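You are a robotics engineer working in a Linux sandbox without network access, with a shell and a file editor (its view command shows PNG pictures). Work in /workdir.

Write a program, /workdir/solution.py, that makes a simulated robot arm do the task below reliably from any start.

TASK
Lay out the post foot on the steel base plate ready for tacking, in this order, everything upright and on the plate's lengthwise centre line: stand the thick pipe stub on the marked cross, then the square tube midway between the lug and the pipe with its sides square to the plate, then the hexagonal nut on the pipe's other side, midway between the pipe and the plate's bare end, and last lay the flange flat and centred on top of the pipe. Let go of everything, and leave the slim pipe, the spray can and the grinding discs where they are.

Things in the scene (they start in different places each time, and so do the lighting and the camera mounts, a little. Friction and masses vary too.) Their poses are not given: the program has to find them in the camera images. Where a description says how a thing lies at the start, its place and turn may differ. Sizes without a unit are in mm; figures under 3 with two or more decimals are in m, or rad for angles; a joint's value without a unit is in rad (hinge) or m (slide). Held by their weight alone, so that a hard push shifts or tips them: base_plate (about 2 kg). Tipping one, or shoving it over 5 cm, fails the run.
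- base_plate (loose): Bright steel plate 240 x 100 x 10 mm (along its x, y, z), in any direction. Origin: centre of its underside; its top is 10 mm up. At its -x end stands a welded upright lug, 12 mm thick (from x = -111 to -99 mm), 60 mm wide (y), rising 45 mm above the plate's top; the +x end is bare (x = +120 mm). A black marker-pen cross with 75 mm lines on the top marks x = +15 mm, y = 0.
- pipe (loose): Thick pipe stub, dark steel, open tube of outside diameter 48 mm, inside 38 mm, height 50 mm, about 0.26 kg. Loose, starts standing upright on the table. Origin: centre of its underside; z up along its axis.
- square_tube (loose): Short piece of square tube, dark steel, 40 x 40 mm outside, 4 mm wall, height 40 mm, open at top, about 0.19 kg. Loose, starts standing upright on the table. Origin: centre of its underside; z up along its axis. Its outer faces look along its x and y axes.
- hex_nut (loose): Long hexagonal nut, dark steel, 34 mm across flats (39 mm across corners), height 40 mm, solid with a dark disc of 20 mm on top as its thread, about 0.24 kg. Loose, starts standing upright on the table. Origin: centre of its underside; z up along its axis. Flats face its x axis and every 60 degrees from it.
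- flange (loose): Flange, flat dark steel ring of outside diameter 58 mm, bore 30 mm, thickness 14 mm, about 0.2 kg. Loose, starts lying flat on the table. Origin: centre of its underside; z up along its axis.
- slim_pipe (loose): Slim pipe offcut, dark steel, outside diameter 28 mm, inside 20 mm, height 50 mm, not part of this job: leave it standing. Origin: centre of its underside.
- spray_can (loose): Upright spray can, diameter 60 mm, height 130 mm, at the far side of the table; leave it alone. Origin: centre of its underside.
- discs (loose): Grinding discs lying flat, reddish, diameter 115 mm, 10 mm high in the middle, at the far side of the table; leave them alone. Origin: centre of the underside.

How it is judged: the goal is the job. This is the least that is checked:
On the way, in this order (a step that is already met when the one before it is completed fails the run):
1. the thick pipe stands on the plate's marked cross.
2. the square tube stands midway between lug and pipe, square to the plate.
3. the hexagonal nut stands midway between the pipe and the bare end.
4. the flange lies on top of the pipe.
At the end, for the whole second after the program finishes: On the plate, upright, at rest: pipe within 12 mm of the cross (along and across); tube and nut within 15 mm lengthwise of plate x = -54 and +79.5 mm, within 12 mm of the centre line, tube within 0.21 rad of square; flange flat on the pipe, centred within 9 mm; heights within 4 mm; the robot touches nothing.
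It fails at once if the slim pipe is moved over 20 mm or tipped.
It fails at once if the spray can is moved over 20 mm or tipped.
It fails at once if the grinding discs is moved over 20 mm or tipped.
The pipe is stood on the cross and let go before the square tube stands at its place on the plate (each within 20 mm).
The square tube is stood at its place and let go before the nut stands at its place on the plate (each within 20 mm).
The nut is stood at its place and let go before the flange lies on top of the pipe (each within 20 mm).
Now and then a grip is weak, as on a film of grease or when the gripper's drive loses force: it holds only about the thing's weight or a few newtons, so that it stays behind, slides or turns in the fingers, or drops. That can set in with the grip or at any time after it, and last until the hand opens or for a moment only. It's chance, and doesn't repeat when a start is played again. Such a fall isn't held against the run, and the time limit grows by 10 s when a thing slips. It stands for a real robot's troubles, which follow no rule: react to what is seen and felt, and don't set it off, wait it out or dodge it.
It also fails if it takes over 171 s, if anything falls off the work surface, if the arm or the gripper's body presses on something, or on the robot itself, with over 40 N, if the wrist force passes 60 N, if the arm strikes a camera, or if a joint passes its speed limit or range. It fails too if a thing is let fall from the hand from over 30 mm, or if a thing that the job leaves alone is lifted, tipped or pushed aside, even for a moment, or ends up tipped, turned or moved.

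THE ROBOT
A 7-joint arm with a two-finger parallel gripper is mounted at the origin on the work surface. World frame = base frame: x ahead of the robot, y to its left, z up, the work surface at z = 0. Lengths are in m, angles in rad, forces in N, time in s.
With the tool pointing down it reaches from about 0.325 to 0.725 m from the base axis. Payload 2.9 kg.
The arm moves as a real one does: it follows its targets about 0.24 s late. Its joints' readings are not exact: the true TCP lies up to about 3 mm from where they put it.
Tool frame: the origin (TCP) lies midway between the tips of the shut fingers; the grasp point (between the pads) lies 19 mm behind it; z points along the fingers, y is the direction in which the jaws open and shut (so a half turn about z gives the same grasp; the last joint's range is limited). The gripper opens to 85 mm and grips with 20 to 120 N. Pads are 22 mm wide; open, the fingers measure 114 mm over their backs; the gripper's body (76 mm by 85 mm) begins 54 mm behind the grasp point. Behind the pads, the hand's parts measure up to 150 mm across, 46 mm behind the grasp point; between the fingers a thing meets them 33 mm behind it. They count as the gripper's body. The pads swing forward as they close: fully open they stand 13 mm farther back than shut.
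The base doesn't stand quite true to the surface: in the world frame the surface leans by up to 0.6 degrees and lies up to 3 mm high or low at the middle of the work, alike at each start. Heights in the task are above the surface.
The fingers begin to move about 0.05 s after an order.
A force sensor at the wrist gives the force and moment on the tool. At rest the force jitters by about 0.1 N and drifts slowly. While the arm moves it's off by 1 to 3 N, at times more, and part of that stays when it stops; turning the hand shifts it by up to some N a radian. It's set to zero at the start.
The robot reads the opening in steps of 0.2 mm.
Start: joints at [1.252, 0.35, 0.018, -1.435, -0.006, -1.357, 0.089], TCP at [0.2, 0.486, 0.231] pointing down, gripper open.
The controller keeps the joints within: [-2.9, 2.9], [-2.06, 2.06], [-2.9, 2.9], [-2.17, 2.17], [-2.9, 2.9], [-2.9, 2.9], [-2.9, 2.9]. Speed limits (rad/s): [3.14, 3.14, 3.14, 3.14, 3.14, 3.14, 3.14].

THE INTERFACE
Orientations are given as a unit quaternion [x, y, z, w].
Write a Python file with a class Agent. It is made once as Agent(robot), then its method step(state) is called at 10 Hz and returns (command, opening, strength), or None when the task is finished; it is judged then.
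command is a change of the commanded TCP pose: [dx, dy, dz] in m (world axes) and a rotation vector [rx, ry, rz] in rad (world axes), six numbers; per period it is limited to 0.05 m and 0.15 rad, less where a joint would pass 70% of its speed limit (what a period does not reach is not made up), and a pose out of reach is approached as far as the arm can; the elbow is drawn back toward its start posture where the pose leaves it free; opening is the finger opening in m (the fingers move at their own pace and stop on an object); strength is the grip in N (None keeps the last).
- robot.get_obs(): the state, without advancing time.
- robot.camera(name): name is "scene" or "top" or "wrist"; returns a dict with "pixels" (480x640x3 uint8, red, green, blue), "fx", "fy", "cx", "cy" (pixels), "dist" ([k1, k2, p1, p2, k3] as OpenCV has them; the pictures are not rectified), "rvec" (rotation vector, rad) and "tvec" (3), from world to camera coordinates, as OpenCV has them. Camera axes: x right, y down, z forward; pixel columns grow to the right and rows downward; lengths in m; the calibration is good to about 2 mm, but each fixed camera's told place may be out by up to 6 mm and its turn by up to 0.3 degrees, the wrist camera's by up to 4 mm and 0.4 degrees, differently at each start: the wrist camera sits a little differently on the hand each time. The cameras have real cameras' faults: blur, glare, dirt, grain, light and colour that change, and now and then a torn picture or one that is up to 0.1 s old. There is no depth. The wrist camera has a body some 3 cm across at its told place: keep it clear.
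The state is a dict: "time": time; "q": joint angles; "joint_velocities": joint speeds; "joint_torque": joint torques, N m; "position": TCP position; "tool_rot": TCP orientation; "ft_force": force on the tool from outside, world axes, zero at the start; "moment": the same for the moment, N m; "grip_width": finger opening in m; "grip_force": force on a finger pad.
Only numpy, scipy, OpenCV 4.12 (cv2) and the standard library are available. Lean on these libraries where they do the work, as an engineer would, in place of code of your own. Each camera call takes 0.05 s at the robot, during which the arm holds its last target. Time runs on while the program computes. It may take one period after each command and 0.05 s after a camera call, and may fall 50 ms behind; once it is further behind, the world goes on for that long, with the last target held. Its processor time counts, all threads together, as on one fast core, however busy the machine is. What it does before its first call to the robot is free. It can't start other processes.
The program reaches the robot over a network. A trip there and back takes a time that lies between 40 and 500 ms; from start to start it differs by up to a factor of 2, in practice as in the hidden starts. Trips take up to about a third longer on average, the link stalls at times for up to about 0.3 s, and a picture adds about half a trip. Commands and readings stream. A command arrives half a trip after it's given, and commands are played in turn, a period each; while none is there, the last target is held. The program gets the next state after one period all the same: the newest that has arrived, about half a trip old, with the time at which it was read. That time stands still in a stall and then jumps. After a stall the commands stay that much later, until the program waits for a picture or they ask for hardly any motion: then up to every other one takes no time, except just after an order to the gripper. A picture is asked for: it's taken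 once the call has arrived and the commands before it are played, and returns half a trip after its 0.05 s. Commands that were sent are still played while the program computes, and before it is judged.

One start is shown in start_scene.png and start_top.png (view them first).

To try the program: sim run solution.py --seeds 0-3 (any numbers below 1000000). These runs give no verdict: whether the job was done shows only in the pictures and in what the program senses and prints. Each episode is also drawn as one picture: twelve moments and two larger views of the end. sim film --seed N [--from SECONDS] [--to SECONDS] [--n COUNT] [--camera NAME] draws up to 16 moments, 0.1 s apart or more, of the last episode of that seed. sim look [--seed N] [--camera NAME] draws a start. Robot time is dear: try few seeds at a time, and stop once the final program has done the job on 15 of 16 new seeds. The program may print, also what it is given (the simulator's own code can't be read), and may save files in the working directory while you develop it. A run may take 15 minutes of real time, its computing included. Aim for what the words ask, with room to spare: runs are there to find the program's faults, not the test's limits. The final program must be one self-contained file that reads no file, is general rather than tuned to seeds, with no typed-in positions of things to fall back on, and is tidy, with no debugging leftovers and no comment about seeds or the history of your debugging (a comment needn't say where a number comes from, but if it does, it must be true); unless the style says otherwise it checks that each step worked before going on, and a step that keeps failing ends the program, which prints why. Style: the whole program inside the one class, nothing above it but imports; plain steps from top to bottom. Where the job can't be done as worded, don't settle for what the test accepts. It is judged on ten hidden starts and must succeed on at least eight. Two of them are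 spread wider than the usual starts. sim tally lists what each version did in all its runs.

View /workdir/start_scene.png

View /workdir/start_top.png

```bash
cd /workdir; ls -la; sim --help; sim run --help; sim look --help; sim film --help; nproc; python3 -c "import cv2,scipy,numpy;print(cv2.__version__,scipy.__version__,numpy.__version__)"
```

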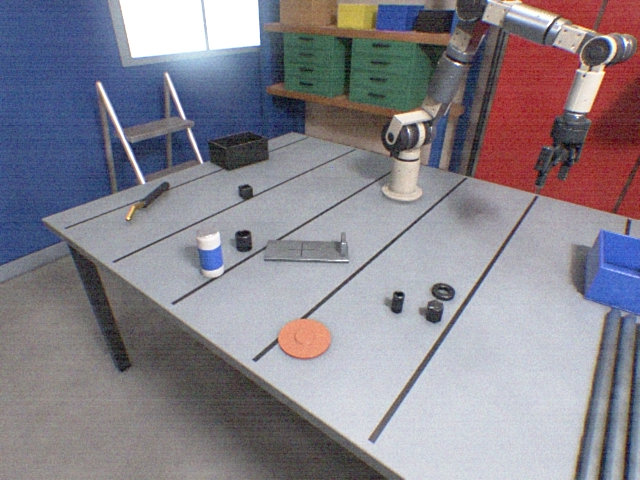

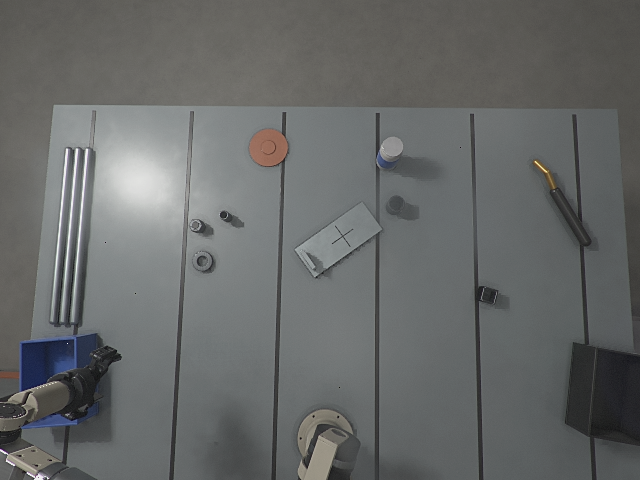

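```text
total 896
drwxr-xr-x  3 agent agent   4096 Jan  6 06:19 .
drwxr-xr-x 23 root  root    4096 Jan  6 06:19 ..
drwxr-xr-x  2 agent agent   4096 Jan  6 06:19 pics
-rw-r--r--  1 agent agent 540815 Jan  1  1970 start_scene.png
-rw-r--r--  1 agent agent 356992 Jan  1  1970 start_top.png
usage: sim [-h] {run,look,film,tally} ...

positional arguments:
  {run,look,film,tally}

options:
  -h, --help            show this help message and exit
usage: sim run [-h] [--seeds SEEDS] [--film] program

positional arguments:
  program

options:
  -h, --help     show this help message and exit
  --seeds SEEDS
  --film
usage: sim look [-h] [--seed SEED] [--camera CAMERA]

options:
  -h, --help       show this help message and exit
  --seed SEED
  --camera CAMERA
usage: sim film [-h] [--seed SEED] [--from START] [--to STOP] [--n N]
                [--camera CAMERA]

options:
  -h, --help       show this help message and exit
  --seed SEED
  --from START
  --to STOP
  --n N
  --camera CAMERA
4
4.12.0 1.16.1 2.3.5
```

```bash
cd /workdir; for s in 1 2 3 4 5 6; do sim look --seed $s --camera top; done; sim look --seed 1 --camera wrist; sim look --seed 1 --camera scene; ls pics; sim tally
```

```text
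picture: /workdir/pics/look_1.png
picture: /workdir/pics/look_2.png
picture: /workdir/pics/look_3.png
picture: /workdir/pics/look_4.png
picture: /workdir/pics/look_5.png
picture: /workdir/pics/look_6.png
picture: /workdir/pics/look_7.png
picture: /workdir/pics/look_8.png
look_1.png
look_2.png
look_3.png
look_4.png
look_5.png
look_6.png
look_7.png
look_8.png
no runs yet
```

```bash
cd /workdir; python3 -c "
import cv2,numpy as np
I=[cv2.imread(f'pics/look_{i}.png') for i in range(1,9)]
print([i.shape for i in I])
cv2.imwrite('m.png',np.vstack([np.hstack(I[0:3]),np.hstack(I[3:6])]))
cv2.imwrite('m2.png',np.hstack(I[6:8]))"
```

View /workdir/m.png

View /workdir/m2.png

```text
[(480, 640, 3), (480, 640, 3), (480, 640, 3), (480, 640, 3), (480, 640, 3), (480, 640, 3), (480, 640, 3), (480, 640, 3)]
```

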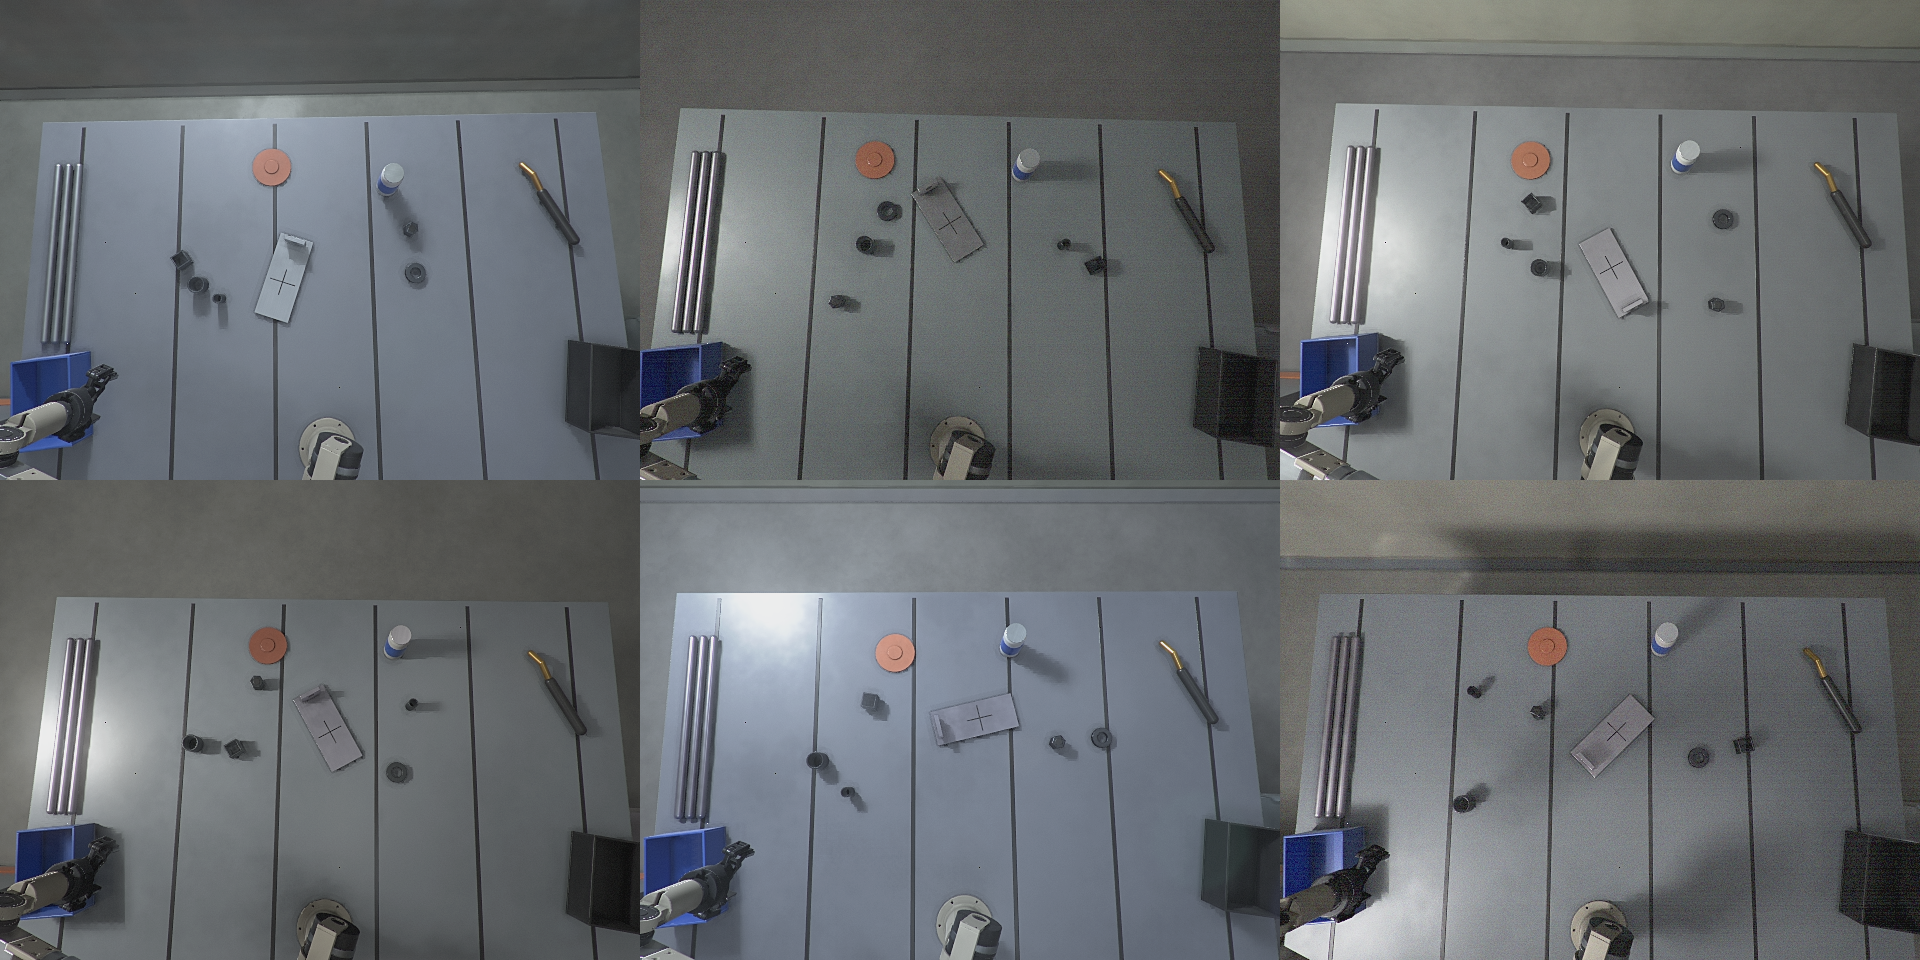

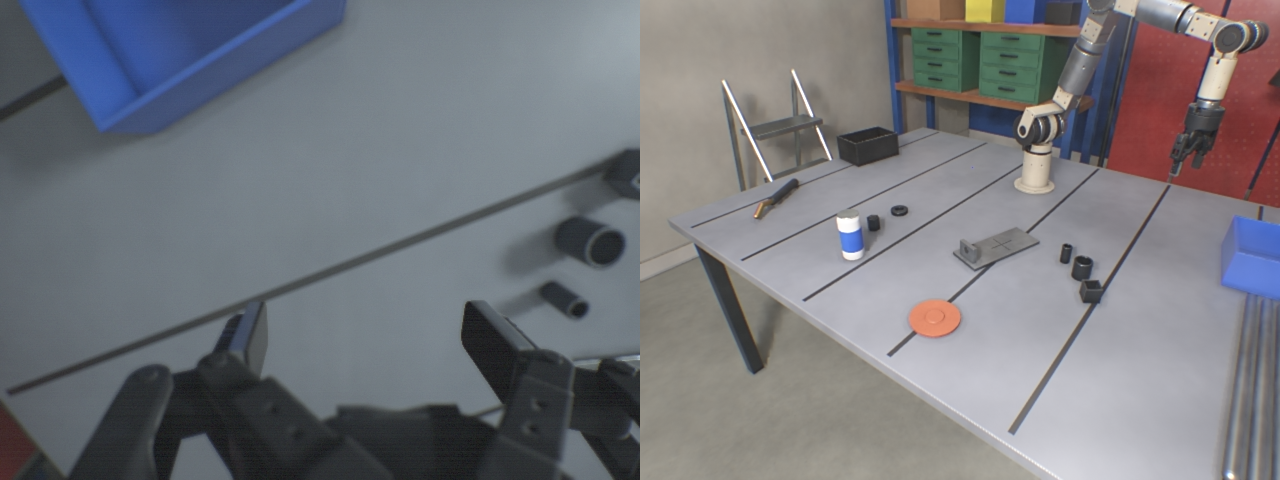

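```bash
mkdir -p /workdir/dev /workdir/data; cd /workdir; cat > dev/probe1.py <<'E'
import numpy as np, pickle, time
from scipy.spatial.transform import Rotation as Rot
class Agent:
    def __init__(s, robot):
        s.r=robot; s.log=[]; s.pics=[]; s.g=s.run(); s.open=0.085
    def step(s, st):
        s.st=st; s.log.append(dict(st))
        try: c=next(s.g)
        except StopIteration:
            pickle.dump((s.log,s.pics),open('/workdir/data/probe1.pkl','wb')); return None
        s.log[-1]['cmd']=c
        return c,s.open,40
    def pic(s,n):
        c=s.r.camera(n); c['name']=n; c['st']=s.r.get_obs(); c['k']=len(s.log); s.pics.append(c)
    def wait(s,n):
        for _ in range(n): yield np.zeros(6)
    def move(s,p,yaw,T):
        R=Rot.from_euler('z',yaw)*Rot.from_euler('x',np.pi)
        dp=np.array(p)-s.p; dr=(R*s.R.inv()).as_rotvec(); n=int(T*10)
        u=np.linspace(0,1,n+1); u=u*u*(3-2*u)
        for d in np.diff(u): yield np.r_[dp*d,dr*d]
        s.p=np.array(p,float); s.R=R
    def run(s):
        print(s.st)
        s.p=np.array(s.st['position']); s.R=Rot.from_quat(s.st['tool_rot'])
        print(s.R.as_matrix())
        y0=np.arctan2(*s.R.as_matrix()[1::-1,0]); print(y0)
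        for n in ('top','scene','wrist'): s.pic(n)
        yield from s.move([.42,.25,.2],y0-.7,2); yield from s.wait(10); s.pic('wrist')
        yield from s.move([.5,0,.2],y0-1.25,2); yield from s.wait(10); s.pic('wrist')
        yield from s.move([.5,0,.12],y0-1.25,1); yield from s.wait(10); s.pic('wrist')
        yield from s.move([.5,0,.12],y0-1.25+1.57,2); yield from s.wait(10); s.pic('wrist')
        yield from s.move([.36,-.15,.12],y0-1.25,2); yield from s.wait(10); s.pic('wrist');s.pic('top');s.pic('scene')
        s.open=0.0
        yield from s.move([.36,-.15,.012],y0-1.25,2); yield from s.wait(10); s.pic('wrist')
        f0=np.array(s.st['ft_force'])
        for i in range(60):
            yield np.array([0,0,-.0004,0,0,0]); s.p[2]-=.0004
            if s.st['ft_force'][2]-f0[2]>5: break
        yield from s.wait(10)
        yield from s.move([.36,-.15,.1],y0-1.25,1); yield from s.wait(6)
E
time sim run dev/probe1.py --seeds 1
```

```text
seed 1: ran (29.12 s)
  peaks (forces smoothed over 0.04 s; joint_speed as a share of its limit): {'wrist_N': 24.78, 'joint_speed': 0.36}
  printed:
    {'time': 0.0, 'q': array([ 1.25608927e+00,  3.54694337e-01,  2.23538193e-02, -1.43476884e+00,
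           -1.12491693e-03, -1.35579383e+00,  9.09004397e-02]), 'joint_velocities': array([-0.00201037, -0.00010556,  0.00526688,  0.00402838,  0.00282627,
            0.00299974,  0.00167242]), 'joint_torque': array([-1.98573192e-01, -2.34805146e+01, -1.24112312e+00,  1.72430761e+01,
           -1.12389403e+00, -5.83005846e-02,  9.98684664e-03]), 'position': array([0.19415735, 0.48831787, 0.22818242]), 'tool_rot': array([ 0.82914102,  0.5590267 , -0.00349368, -0.00145101]), 'ft_force': array([0., 0., 0.]), 'moment': array([ 0.00208771, -0.00477659,  0.0014132 ]), 'grip_force': 0.0, 'grip_width': 0.08537399999999999}
    [[ 0.37495387  0.92701381 -0.00741581]
     [ 0.92703408 -0.37497408 -0.00149993]
     [-0.00417119 -0.00631231 -0.99997138]]
    1.1864457891966336
seed 1 drawn, picture: /workdir/pics/film_1_1.png
1 run

real	0m39.450s
user	0m0.035s
sys	0m0.004s
```

```bash
cd /workdir; cat > dev/a1.py <<'E'
import pickle,numpy as np,cv2
from scipy.spatial.transform import Rotation as Rot
np.set_printoptions(precision=4,suppress=True,linewidth=200)
log,pics=pickle.load(open('data/probe1.pkl','rb'))
for c in pics:
    R=cv2.Rodrigues(np.array(c['rvec'],float))[0]; C=-R.T@np.array(c['tvec'])
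    print(c['name'],c['k'],c['st']['time'],c['fx'],c['fy'],c['cx'],c['cy'],c['dist'],C,[k for k in c])
    if c['name']=='wrist':
        T=Rot.from_quat(c['st']['tool_rot']).as_matrix()
        print('  in tool',T.T@(C-c['st']['position']),(T.T@R.T).ravel())
p=log[0]['position'].copy()
for i,l in enumerate(log):
    if i%3==0 or i>len(log)-70: print(i,round(l['time'],2),p,l['position']-p,l['ft_force'],round(l['grip_width'],4),l['q'][[0,2,6]])
    if 'cmd' in l:p+=l['cmd'][:3]
W=[c['pixels'][:,:,::-1] for c in pics if c['name']=='wrist'][1:]
cv2.imwrite('m.png',np.vstack([np.hstack(W[0:3]),np.hstack(W[3:6])]))
E
python3 dev/a1.py
```

View /workdir/m.png

View /workdir/pics/film_1_1.png

```text
top 1 0.2083 412.50666666666666 412.50666666666666 319.5 239.5 [-0.  0.  0.  0.  0.] [0.3855 0.0141 1.1854] ['pixels', 'fx', 'fy', 'cx', 'cy', 'dist', 'rvec', 'tvec', 'name', 'st', 'k']
scene 1 0.4917 388.57 388.52 314.81 244.15 [-0.0498  0.0519 -0.0003  0.0008 -0.0152] [1.2876 0.5573 0.6   ] ['pixels', 'fx', 'fy', 'cx', 'cy', 'dist', 'rvec', 'tvec', 'name', 'st', 'k']
wrist 1 0.8083 333.73333333333335 338.46666666666664 319.5 239.5 [-0.0428 -0.001   0.      0.      0.    ] [0.2025 0.5649 0.3698] ['pixels', 'fx', 'fy', 'cx', 'cy', 'dist', 'rvec', 'tvec', 'name', 'st', 'k']
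  in tool [ 0.0735 -0.0219 -0.1417] [ 0.0011 -0.9583 -0.2859  1.      0.0009  0.0011 -0.0008 -0.2859  0.9583]
wrist 31 4.1167 333.73333333333335 338.46666666666664 319.5 239.5 [-0.0428 -0.001   0.      0.      0.    ] [0.4792 0.3032 0.345 ] ['pixels', 'fx', 'fy', 'cx', 'cy', 'dist', 'rvec', 'tvec', 'name', 'st', 'k']
  in tool [ 0.0738 -0.023  -0.1417] [ 0.0029 -0.9583 -0.2856  1.      0.0025  0.0016 -0.0009 -0.2856  0.9583]
wrist 61 7.4333 333.73333333333335 338.46666666666664 319.5 239.5 [-0.0428 -0.001   0.      0.      0.    ] [0.5801 0.0153 0.3451] ['pixels', 'fx', 'fy', 'cx', 'cy', 'dist', 'rvec', 'tvec', 'name', 'st', 'k']
  in tool [ 0.0738 -0.0221 -0.1418] [ 0.0013 -0.9584 -0.2854  1.      0.001   0.0011 -0.0008 -0.2854  0.9584]
wrist 81 9.7583 333.73333333333335 338.46666666666664 319.5 239.5 [-0.0428 -0.001   0.      0.      0.    ] [0.5797 0.0151 0.2632] ['pixels', 'fx', 'fy', 'cx', 'cy', 'dist', 'rvec', 'tvec', 'name', 'st', 'k']
  in tool [ 0.0734 -0.022  -0.1421] [ 0.0012 -0.9585 -0.2852  1.      0.0009  0.001  -0.0007 -0.2852  0.9585]
wrist 111 13.0667 333.73333333333335 338.46666666666664 319.5 239.5 [-0.0428 -0.001   0.      0.      0.    ] [0.4875 0.0716 0.2653] ['pixels', 'fx', 'fy', 'cx', 'cy', 'dist', 'rvec', 'tvec', 'name', 'st', 'k']
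  in tool [ 0.0735 -0.022  -0.1419] [ 0.0013 -0.9583 -0.2859  1.      0.0008  0.0018 -0.0015 -0.2859  0.9583]
wrist 141 16.4167 333.73333333333335 338.46666666666664 319.5 239.5 [-0.0428 -0.001   0.      0.      0.    ] [ 0.4397 -0.1349  0.265 ] ['pixels', 'fx', 'fy', 'cx', 'cy', 'dist', 'rvec', 'tvec', 'name', 'st', 'k']
  in tool [ 0.0735 -0.022  -0.1417] [ 0.001  -0.9583 -0.2858  1.      0.0007  0.0009 -0.0007 -0.2858  0.9583]
top 141 16.725 412.50666666666666 412.50666666666666 319.5 239.5 [-0.  0.  0.  0.  0.] [0.3855 0.0141 1.1854] ['pixels', 'fx', 'fy', 'cx', 'cy', 'dist', 'rvec', 'tvec', 'name', 'st', 'k']
scene 141 17.0083 388.57 388.52 314.81 244.15 [-0.0498  0.0519 -0.0003  0.0008 -0.0152] [1.2876 0.5573 0.6   ] ['pixels', 'fx', 'fy', 'cx', 'cy', 'dist', 'rvec', 'tvec', 'name', 'st', 'k']
wrist 171 20.325 333.73333333333335 338.46666666666664 319.5 239.5 [-0.0428 -0.001   0.      0.      0.    ] [ 0.4396 -0.1349  0.157 ] ['pixels', 'fx', 'fy', 'cx', 'cy', 'dist', 'rvec', 'tvec', 'name', 'st', 'k']
  in tool [ 0.0735 -0.022  -0.1417] [ 0.0012 -0.9583 -0.2859  1.      0.0009  0.0011 -0.0008 -0.2859  0.9583]
0 0.0 [0.1942 0.4883 0.2282] [0. 0. 0.] [0. 0. 0.] 0.0854 [1.2561 0.0224 0.0909]
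3 1.1 [0.2079 0.4738 0.2265] [-0.0136  0.0145  0.0018] [-0.0136  0.011   0.0125] 0.085 [1.256  0.0223 0.0909]
6 1.42 [0.2429 0.4368 0.2221] [-0.0362  0.0421  0.0077] [ 0.4511  0.1997 -0.0377] 0.085 [1.242  0.007  0.0911]
9 1.72 [0.2902 0.387  0.2162] [-0.0538  0.0612  0.0109] [-0.6715 -0.1934 -0.2741] 0.085 [ 1.1992 -0.0326  0.096 ]
12 2.0 [0.3405 0.3339 0.2099] [-0.0649  0.073   0.0122] [-0.1587  0.3096 -0.5381] 0.085 [ 1.1332 -0.0846  0.0981]
15 2.31 [0.3847 0.2872 0.2044] [-0.0587  0.0668  0.0115] [ 0.8984 -0.0172  0.6582] 0.085 [ 1.0355 -0.1445  0.095 ]
18 2.62 [0.4137 0.2567 0.2008] [-0.0404  0.0459  0.0119] [0.483  0.104  1.5703] 0.085 [ 0.9272 -0.1912  0.0868]
21 2.91 [0.42 0.25 0.2 ] [-0.0134  0.0132  0.0062] [-0.5321 -0.5139 -0.152 ] 0.085 [ 0.8344 -0.2125  0.0817]
24 3.21 [0.42 0.25 0.2 ] [ 0.0035 -0.0027  0.0036] [ 0.0244 -0.553  -0.4461] 0.085 [ 0.7857 -0.212   0.082 ]
27 3.52 [0.42 0.25 0.2 ] [ 0.0048 -0.0013  0.0026] [-0.7686 -0.1069  0.0357] 0.085 [ 0.7696 -0.1917  0.088 ]
30 3.82 [0.42 0.25 0.2 ] [0.0051 0.001  0.0025] [-0.1368  0.0049 -0.2924] 0.085 [ 0.7605 -0.1737  0.0934]
33 4.42 [0.4249 0.2348 0.2   ] [0.0007 0.0123 0.0031] [-0.5516 -0.1833  0.0525] 0.085 [ 0.7377 -0.1519  0.0999]
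36 4.71 [0.4373 0.196  0.2   ] [-0.0092  0.0429  0.0031] [-0.0855 -0.717  -0.2099] 0.085 [ 0.7197 -0.1501  0.1017]
39 5.03 [0.454  0.1437 0.2   ] [-0.015   0.063   0.0033] [-0.834  -0.417   0.1805] 0.085 [ 0.6677 -0.166   0.1021]
42 5.29 [0.4718 0.088  0.2   ] [-0.0199  0.0783  0.0032] [-1.2161 -0.6491 -0.337 ] 0.085 [ 0.6    -0.1915  0.0978]
45 5.62 [0.4875 0.0391 0.2   ] [-0.0198  0.0683  0.0037] [-1.2445  0.7236 -0.2868] 0.085 [ 0.4965 -0.2224  0.0895]
48 5.9 [0.4978 0.007  0.2   ] [-0.0141  0.0515  0.0038] [-1.5577  0.3304 -0.2792] 0.085 [ 0.4006 -0.2403  0.0835]
51 6.22 [0.5 0.  0.2] [-0.0018  0.0144  0.0037] [-1.1279  0.8268  0.3938] 0.085 [ 0.306  -0.2446  0.0822]
54 6.53 [0.5 0.  0.2] [ 0.0041 -0.0014  0.003 ] [-0.7565 -0.2471  0.0269] 0.085 [ 0.2594 -0.231   0.0876]
57 6.83 [0.5 0.  0.2] [ 0.0057 -0.0019  0.0021] [-1.0257  0.1459 -0.0865] 0.085 [ 0.242  -0.2083  0.0949]
60 7.12 [0.5 0.  0.2] [ 0.0069 -0.0023  0.0032] [-1.1118  0.1724  0.3462] 0.085 [ 0.2268 -0.1876  0.1016]
63 7.73 [0.5    0.     0.1827] [ 0.0051 -0.0027  0.0203] [-1.0978 -0.1099  0.4359] 0.085 [ 0.2079 -0.1622  0.1096]
66 8.04 [0.5    0.     0.1482] [ 0.0055 -0.0026  0.0479] [-1.4629  0.2062  0.0514] 0.085 [ 0.2012 -0.1525  0.1115]
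69 8.34 [0.5    0.     0.1222] [ 0.0056 -0.0015  0.0442] [-1.1287 -0.5127 -0.1404] 0.085 [ 0.1941 -0.1401  0.112 ]
72 8.65 [0.5  0.   0.12] [ 0.0054 -0.0006  0.0151] [-1.322   0.492  -0.2174] 0.085 [ 0.1864 -0.1275  0.112 ]
75 8.95 [0.5  0.   0.12] [ 0.0054 -0.0025  0.0045] [-1.1813  0.024  -0.1129] 0.085 [ 0.1747 -0.1169  0.1148]
78 9.24 [0.5  0.   0.12] [ 0.0053 -0.0028  0.0029] [-0.9276  0.0472  0.1904] 0.085 [ 0.1672 -0.1075  0.1183]
81 9.82 [0.5  0.   0.12] [ 0.0049 -0.0028  0.0013] [-0.955   0.1079  0.2654] 0.085 [ 0.156  -0.0923  0.1241]
84 10.15 [0.5  0.   0.12] [ 0.0052 -0.0027  0.0028] [-0.9278 -0.078   0.3856] 0.085 [ 0.1533 -0.0886  0.121 ]
87 10.46 [0.5  0.   0.12] [ 0.0054 -0.0027  0.003 ] [-0.6702 -0.0648  0.3771] 0.085 [ 0.1354 -0.0651  0.0319]
90 10.73 [0.5  0.   0.12] [ 0.0054 -0.0027  0.003 ] [-0.9809 -0.303  -0.2218] 0.085 [ 0.1035 -0.0238 -0.1607]
93 11.06 [0.5  0.   0.12] [ 0.0054 -0.0027  0.0031] [-1.454  -0.17    0.5981] 0.085 [ 0.0559  0.0366 -0.4852]
96 11.36 [0.5  0.   0.12] [ 0.0054 -0.0028  0.0031] [0.3927 0.2697 0.0467] 0.085 [ 0.0127  0.0904 -0.8136]
99 11.65 [0.5  0.   0.12] [ 0.0054 -0.0028  0.0031] [ 0.0282 -0.5759  0.1369] 0.085 [-0.0198  0.1303 -1.0989]
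102 11.95 [0.5  0.   0.12] [ 0.0055 -0.0028  0.0032] [ 0.7098 -0.0298  0.4066] 0.085 [-0.0357  0.1495 -1.3003]
105 12.25 [0.5  0.   0.12] [ 0.0053 -0.0034  0.0032] [0.3159 0.5097 0.0902] 0.085 [-0.0328  0.1454 -1.3661]
108 12.55 [0.5  0.   0.12] [ 0.0042 -0.0033  0.0037] [0.5253 0.2958 0.4859] 0.085 [-0.0184  0.1269 -1.3778]
111 13.17 [ 0.499  -0.0011  0.12  ] [ 0.0064 -0.0016  0.0031] [0.3648 0.378  0.2494] 0.085 [ 0.0048  0.0976 -1.3877]
114 13.46 [ 0.4854 -0.0156  0.12  ] [0.0196 0.0125 0.0031] [0.4423 0.1545 0.2479] 0.085 [ 0.008   0.0924 -1.3866]
117 13.76 [ 0.4606 -0.0423  0.12  ] [0.0383 0.0308 0.0017] [1.0428 0.1852 0.2415] 0.085 [ 0.0174  0.0596 -1.3244]
120 14.05 [ 0.43  -0.075  0.12 ] [0.0498 0.0427 0.0019] [ 0.4859 -0.8175  0.8576] 0.085 [ 0.0276 -0.0046 -1.1703]
123 14.38 [ 0.3994 -0.1077  0.12  ] [0.0502 0.0425 0.0023] [-0.511  -0.2659  1.0043] 0.085 [ 0.0324 -0.0949 -0.9236]
126 14.67 [ 0.3746 -0.1344  0.12  ] [0.0457 0.0384 0.0026] [ 0.093  -0.224   0.2734] 0.085 [ 0.0292 -0.1753 -0.6813]
129 14.97 [ 0.361  -0.1489  0.12  ] [0.0313 0.0229 0.0028] [-0.755  -0.4494  0.3607] 0.085 [ 0.0125 -0.2445 -0.4566]
132 15.28 [ 0.36 -0.15  0.12] [0.014  0.0042 0.0029] [-1.2515  0.5092 -0.2699] 0.085 [-0.0075 -0.2839 -0.3152]
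135 15.53 [ 0.36 -0.15  0.12] [ 0.0063 -0.0036  0.003 ] [-1.1169  0.1475 -0.0191] 0.085 [-0.026  -0.2896 -0.2792]
138 15.88 [ 0.36 -0.15  0.12] [ 0.0053 -0.0026  0.003 ] [-1.1384 -0.1467 -0.1071] 0.085 [-0.0328 -0.2812 -0.2719]
141 17.11 [ 0.36   -0.15    0.1192] [ 0.0053 -0.0027  0.0039] [-1.182  -0.113   0.0409] 0.085 [-0.0498 -0.2597 -0.267 ]
144 17.41 [ 0.36   -0.15    0.1088] [ 0.0054 -0.0027  0.0138] [-1.21  -0.204 -0.209] 0.0586 [-0.0515 -0.2577 -0.2668]
147 17.69 [ 0.36   -0.15    0.0896] [ 0.0059 -0.003   0.0288] [-0.865   0.4765  0.127 ] 0.0143 [-0.0579 -0.2513 -0.2668]
150 17.98 [ 0.36  -0.15   0.066] [ 0.0054 -0.0035  0.0369] [-0.9829  0.0872  0.1845] 0.0 [-0.0669 -0.2431 -0.2728]
153 18.31 [ 0.36   -0.15    0.0424] [ 0.0055 -0.0029  0.0359] [-0.6713  0.2894 -0.3072] 0.0 [-0.0782 -0.2334 -0.2838]
156 18.58 [ 0.36   -0.15    0.0232] [ 0.0055 -0.0028  0.0334] [-1.3093  0.1845 -0.1337] 0.0 [-0.0875 -0.2252 -0.2951]
159 18.91 [ 0.36   -0.15    0.0128] [ 0.0055 -0.0027  0.021 ] [-0.8268 -0.4385 -0.0068] 0.0 [-0.0976 -0.216  -0.3081]
162 19.21 [ 0.36  -0.15   0.012] [ 0.0054 -0.0027  0.0079] [-1.08   -0.2383  0.0512] 0.0 [-0.1042 -0.2096 -0.3163]
165 19.5 [ 0.36  -0.15   0.012] [ 0.0054 -0.0027  0.0037] [-0.8809 -0.0351  0.1047] 0.0 [-0.1062 -0.2076 -0.3189]
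168 19.8 [ 0.36  -0.15   0.012] [ 0.0054 -0.0027  0.0032] [-0.8806 -0.2248  0.08  ] 0.0 [-0.1065 -0.2073 -0.3193]
171 20.42 [ 0.36   -0.15    0.0116] [ 0.0053 -0.0027  0.0035] [-0.8981 -0.0859  0.0125] 0.0 [-0.1065 -0.2073 -0.3193]
174 20.69 [ 0.36   -0.15    0.0104] [ 0.0053 -0.0027  0.0046] [-0.9957 -0.2543  0.1207] 0.0 [-0.1065 -0.2073 -0.3193]
175 20.82 [ 0.36 -0.15  0.01] [ 0.0055 -0.0029  0.0047] [-1.0437 -0.2854  0.0978] 0.0 [-0.1065 -0.2073 -0.3196]
176 20.92 [ 0.36   -0.15    0.0096] [ 0.0054 -0.0028  0.0047] [-1.1868 -0.4976 -0.1424] 0.0 [-0.1069 -0.2069 -0.3198]
177 21.02 [ 0.36   -0.15    0.0092] [ 0.0052 -0.0026  0.0046] [-0.9069 -0.0409  0.1197] 0.0 [-0.1072 -0.2065 -0.3201]
178 21.12 [ 0.36   -0.15    0.0088] [ 0.0053 -0.0026  0.0046] [-0.9363 -0.0629  0.0802] 0.0 [-0.1074 -0.2064 -0.3203]
179 21.23 [ 0.36   -0.15    0.0084] [ 0.0053 -0.0027  0.0046] [-0.9798 -0.199  -0.1316] 0.0 [-0.1076 -0.2062 -0.3205]
180 21.32 [ 0.36  -0.15   0.008] [ 0.0053 -0.0027  0.0046] [-0.9184 -0.0493  0.0579] 0.0 [-0.1078 -0.206  -0.3208]
181 21.42 [ 0.36   -0.15    0.0076] [ 0.0053 -0.0027  0.0047] [-0.8962  0.0071  0.2569] 0.0 [-0.108  -0.2059 -0.321 ]
182 21.52 [ 0.36   -0.15    0.0072] [ 0.0053 -0.0027  0.0047] [-1.0393  0.0174  0.1769] 0.0 [-0.1082 -0.2057 -0.3212]
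183 21.62 [ 0.36   -0.15    0.0068] [ 0.0053 -0.0027  0.0048] [-1.0234 -0.0372  0.1953] 0.0 [-0.1083 -0.2055 -0.3215]
184 21.72 [ 0.36   -0.15    0.0064] [ 0.0053 -0.0027  0.0048] [-0.9699 -0.0835  0.3569] 0.0 [-0.1085 -0.2053 -0.3217]
185 21.82 [ 0.36  -0.15   0.006] [ 0.0053 -0.0027  0.0048] [-0.8781  0.0582  0.4039] 0.0 [-0.1087 -0.2051 -0.3219]
186 21.92 [ 0.36   -0.15    0.0056] [ 0.0053 -0.0027  0.0048] [-1.0928  0.0227  0.2907] 0.0 [-0.1089 -0.2049 -0.3222]
187 22.02 [ 0.36   -0.15    0.0052] [ 0.0053 -0.0027  0.0048] [-1.0533 -0.0214  0.1411] 0.0 [-0.1091 -0.2047 -0.3224]
188 22.12 [ 0.36   -0.15    0.0048] [ 0.0053 -0.0027  0.0048] [-0.9007  0.0401  0.0103] 0.0 [-0.1094 -0.2044 -0.3227]
189 22.23 [ 0.36   -0.15    0.0044] [ 0.0053 -0.0027  0.0048] [-0.7721 -0.0839  0.1692] 0.0 [-0.1096 -0.2042 -0.3229]
190 22.32 [ 0.36  -0.15   0.004] [ 0.0053 -0.0027  0.0048] [-0.9128 -0.0006  0.0558] 0.0 [-0.1098 -0.204  -0.3232]
191 22.42 [ 0.36   -0.15    0.0036] [ 0.0053 -0.0027  0.0048] [-0.9264 -0.0782  0.1623] 0.0 [-0.11   -0.2038 -0.3234]
192 22.52 [ 0.36   -0.15    0.0032] [ 0.0053 -0.0027  0.0048] [-0.9965 -0.1306  0.2984] 0.0 [-0.1102 -0.2036 -0.3237]
193 22.62 [ 0.36   -0.15    0.0028] [ 0.0053 -0.0027  0.0048] [-1.107  -0.0273  0.3053] 0.0 [-0.1104 -0.2034 -0.3239]
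194 22.73 [ 0.36   -0.15    0.0024] [ 0.0053 -0.0027  0.0048] [-0.824  -0.0885  0.2402] 0.0 [-0.1106 -0.2032 -0.3242]
195 22.82 [ 0.36  -0.15   0.002] [ 0.0053 -0.0027  0.0048] [-0.8721  0.0032  0.3054] 0.0 [-0.1108 -0.203  -0.3244]
196 22.92 [ 0.36   -0.15    0.0016] [ 0.0053 -0.0027  0.0048] [-0.7815  0.0832  0.2674] 0.0 [-0.111  -0.2028 -0.3246]
197 23.02 [ 0.36   -0.15    0.0012] [ 0.0053 -0.0027  0.0048] [-0.964   0.0966  0.2627] 0.0 [-0.1112 -0.2025 -0.3249]
198 23.12 [ 0.36   -0.15    0.0008] [ 0.0053 -0.0027  0.0048] [-1.0299  0.1764  0.1302] 0.0 [-0.1114 -0.2023 -0.3251]
199 23.23 [ 0.36   -0.15    0.0004] [ 0.0053 -0.0027  0.0048] [-0.8007  0.0635  0.2411] 0.0 [-0.1116 -0.2021 -0.3254]
200 23.32 [ 0.36 -0.15  0.  ] [ 0.0053 -0.0027  0.0048] [-1.114   0.0884  0.2768] 0.0 [-0.1118 -0.2019 -0.3256]
201 23.43 [ 0.36   -0.15   -0.0004] [ 0.0053 -0.0027  0.0048] [-0.9224  0.1377  0.2306] 0.0 [-0.112  -0.2017 -0.3259]
202 23.52 [ 0.36   -0.15   -0.0008] [ 0.0053 -0.0027  0.0048] [-0.8965  0.061   0.1805] 0.0 [-0.1123 -0.2014 -0.3261]
203 23.62 [ 0.36   -0.15   -0.0012] [ 0.0053 -0.0027  0.0048] [-0.9343 -0.0446  0.2791] 0.0 [-0.1125 -0.2012 -0.3264]
204 23.73 [ 0.36   -0.15   -0.0016] [ 0.0053 -0.0027  0.0048] [-1.0883  0.0501  0.0874] 0.0 [-0.1127 -0.201  -0.3266]
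205 23.82 [ 0.36  -0.15  -0.002] [ 0.0053 -0.0027  0.0048] [-0.8952 -0.1369  0.2269] 0.0 [-0.1129 -0.2008 -0.3269]
206 23.91 [ 0.36   -0.15   -0.0024] [ 0.0053 -0.0027  0.0048] [-0.9456  0.0335  0.1784] 0.0 [-0.1131 -0.2006 -0.3271]
207 24.02 [ 0.36   -0.15   -0.0028] [ 0.0053 -0.0027  0.0048] [-0.8121  0.2096  0.0815] 0.0 [-0.1133 -0.2003 -0.3274]
208 24.12 [ 0.36   -0.15   -0.0032] [ 0.0053 -0.0027  0.0048] [-0.9225 -0.013   0.0641] 0.0 [-0.1135 -0.2001 -0.3276]
209 24.23 [ 0.36   -0.15   -0.0036] [ 0.0053 -0.0027  0.0048] [-1.0193  0.115   0.2224] 0.0 [-0.1137 -0.1999 -0.3279]
210 24.32 [ 0.36  -0.15  -0.004] [ 0.0053 -0.0027  0.0048] [-0.885  -0.2317  0.1909] 0.0 [-0.1139 -0.1997 -0.3281]
211 24.42 [ 0.36   -0.15   -0.0044] [ 0.0053 -0.0027  0.0048] [-0.968   0.0553  0.0943] 0.0 [-0.1141 -0.1995 -0.3283]
212 24.52 [ 0.36   -0.15   -0.0048] [ 0.0053 -0.0027  0.0048] [-0.7954  0.0877 -0.0508] 0.0 [-0.1144 -0.1992 -0.3286]
213 24.62 [ 0.36   -0.15   -0.0052] [ 0.0053 -0.0027  0.0048] [-0.9442  0.0894 -0.0071] 0.0 [-0.1146 -0.199  -0.3288]
214 24.72 [ 0.36   -0.15   -0.0056] [ 0.0053 -0.0027  0.0048] [-0.8777  0.2068  0.1241] 0.0 [-0.1148 -0.1988 -0.3291]
215 24.82 [ 0.36  -0.15  -0.006] [ 0.0053 -0.0027  0.0048] [-0.927   0.1085  0.1164] 0.0 [-0.115  -0.1986 -0.3293]
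216 24.93 [ 0.36   -0.15   -0.0064] [ 0.0053 -0.0027  0.005 ] [-0.8638  0.255   4.8561] 0.0 [-0.1151 -0.1985 -0.3296]
217 25.02 [ 0.36   -0.15   -0.0068] [ 0.0053 -0.0027  0.0054] [-0.7117  0.2048  9.3237] 0.0 [-0.115  -0.1985 -0.3298]
218 25.12 [ 0.36   -0.15   -0.0068] [ 0.0053 -0.0027  0.0053] [-1.6509  0.5217 13.6652] 0.0 [-0.1148 -0.1986 -0.3301]
219 25.23 [ 0.36   -0.15   -0.0068] [ 0.0053 -0.0027  0.0053] [-2.6985  1.0378 18.9413] 0.0 [-0.1147 -0.1986 -0.3303]
220 25.32 [ 0.36   -0.15   -0.0068] [ 0.0053 -0.0027  0.0053] [-3.216   1.3728 22.5694] 0.0 [-0.1146 -0.1987 -0.3305]
221 25.43 [ 0.36   -0.15   -0.0068] [ 0.0053 -0.0027  0.0053] [-3.8801  1.663  23.8603] 0.0 [-0.1138 -0.1987 -0.3305]
222 25.52 [ 0.36   -0.15   -0.0068] [ 0.0053 -0.0027  0.0053] [-4.2375  1.563  23.566 ] 0.0 [-0.1123 -0.1987 -0.3304]
223 25.62 [ 0.36   -0.15   -0.0068] [ 0.0054 -0.0027  0.0053] [-4.3813  1.7598 24.168 ] 0.0 [-0.1118 -0.1988 -0.3303]
224 25.73 [ 0.36   -0.15   -0.0068] [ 0.0054 -0.0027  0.0053] [-4.4112  1.9213 24.5052] 0.0 [-0.1118 -0.1987 -0.3303]
225 25.82 [ 0.36   -0.15   -0.0068] [ 0.0054 -0.0027  0.0053] [-4.4743  1.8755 24.5382] 0.0 [-0.1118 -0.1988 -0.3303]
226 25.93 [ 0.36   -0.15   -0.0068] [ 0.0054 -0.0027  0.0053] [-4.3252  1.9349 24.6051] 0.0 [-0.1118 -0.1988 -0.3303]
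227 26.01 [ 0.36   -0.15   -0.0068] [ 0.0054 -0.0027  0.0053] [-4.4701  1.963  24.5629] 0.0 [-0.1118 -0.1987 -0.3303]
228 26.12 [ 0.36   -0.15   -0.0038] [ 0.0054 -0.0027  0.0023] [-4.4411  1.8827 24.6301] 0.0 [-0.1118 -0.1987 -0.3303]
229 26.23 [ 0.36   -0.15    0.0043] [ 0.0054 -0.0027 -0.0058] [-4.501   1.8828 24.6286] 0.0 [-0.1118 -0.1988 -0.3303]
230 26.32 [ 0.36   -0.15    0.0163] [ 0.0054 -0.0027 -0.0178] [-4.3828  1.9193 24.6359] 0.0 [-0.1118 -0.1988 -0.3303]
231 26.42 [ 0.36   -0.15    0.0308] [ 0.0054 -0.0027 -0.0323] [-4.5134  1.8435 24.5948] 0.0 [-0.1118 -0.1987 -0.3303]
232 26.52 [ 0.36   -0.15    0.0466] [ 0.0049 -0.0016 -0.0476] [ 0.2092  2.9875 -1.066 ] -0.0 [-0.114  -0.1978 -0.33  ]
233 26.62 [ 0.36   -0.15    0.0624] [ 0.0007 -0.0004 -0.0575] [-1.4015 -0.1558 -1.4053] 0.0 [-0.1126 -0.2013 -0.3244]
234 26.73 [ 0.36   -0.15    0.0769] [ 0.0022 -0.001  -0.0601] [-1.4512 -0.3347  0.261 ] 0.0 [-0.1061 -0.2077 -0.3179]
235 26.8 [ 0.36   -0.15    0.0889] [ 0.0029 -0.001  -0.0621] [-1.5879 -0.3958  0.2906] 0.0 [-0.1009 -0.2127 -0.3123]
236 26.8 [ 0.36  -0.15   0.097] [ 0.0029 -0.001  -0.0702] [-1.5879 -0.3958  0.2906] 0.0 [-0.1009 -0.2127 -0.3123]
237 27.02 [ 0.36 -0.15  0.1 ] [ 0.0035 -0.001  -0.0418] [-0.5704  0.1133  0.8577] 0.0 [-0.0866 -0.2256 -0.2948]
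238 27.12 [ 0.36 -0.15  0.1 ] [ 0.0037 -0.001  -0.0283] [-1.5656 -0.5511  0.9244] 0.0 [-0.0815 -0.2298 -0.2874]
239 27.21 [ 0.36 -0.15  0.1 ] [ 0.0036 -0.0009 -0.018 ] [-0.6665  0.158   0.4453] 0.0 [-0.0779 -0.2323 -0.2817]
240 27.32 [ 0.36 -0.15  0.1 ] [ 0.0044 -0.0015 -0.0076] [-0.821  -0.3598  0.6794] 0.0 [-0.0746 -0.2345 -0.2762]
241 27.42 [ 0.36 -0.15  0.1 ] [ 0.0048 -0.0017 -0.0026] [-0.9065  0.0579  0.6475] 0.0 [-0.0733 -0.2349 -0.2735]
242 27.52 [ 0.36 -0.15  0.1 ] [ 0.005  -0.0019  0.0002] [-0.946  -0.2779  0.3968] 0.0 [-0.0729 -0.2349 -0.2716]
243 27.62 [ 0.36 -0.15  0.1 ] [ 0.005  -0.0021  0.0018] [-0.823  -0.031   0.2126] 0.0 [-0.0729 -0.2349 -0.2704]
```

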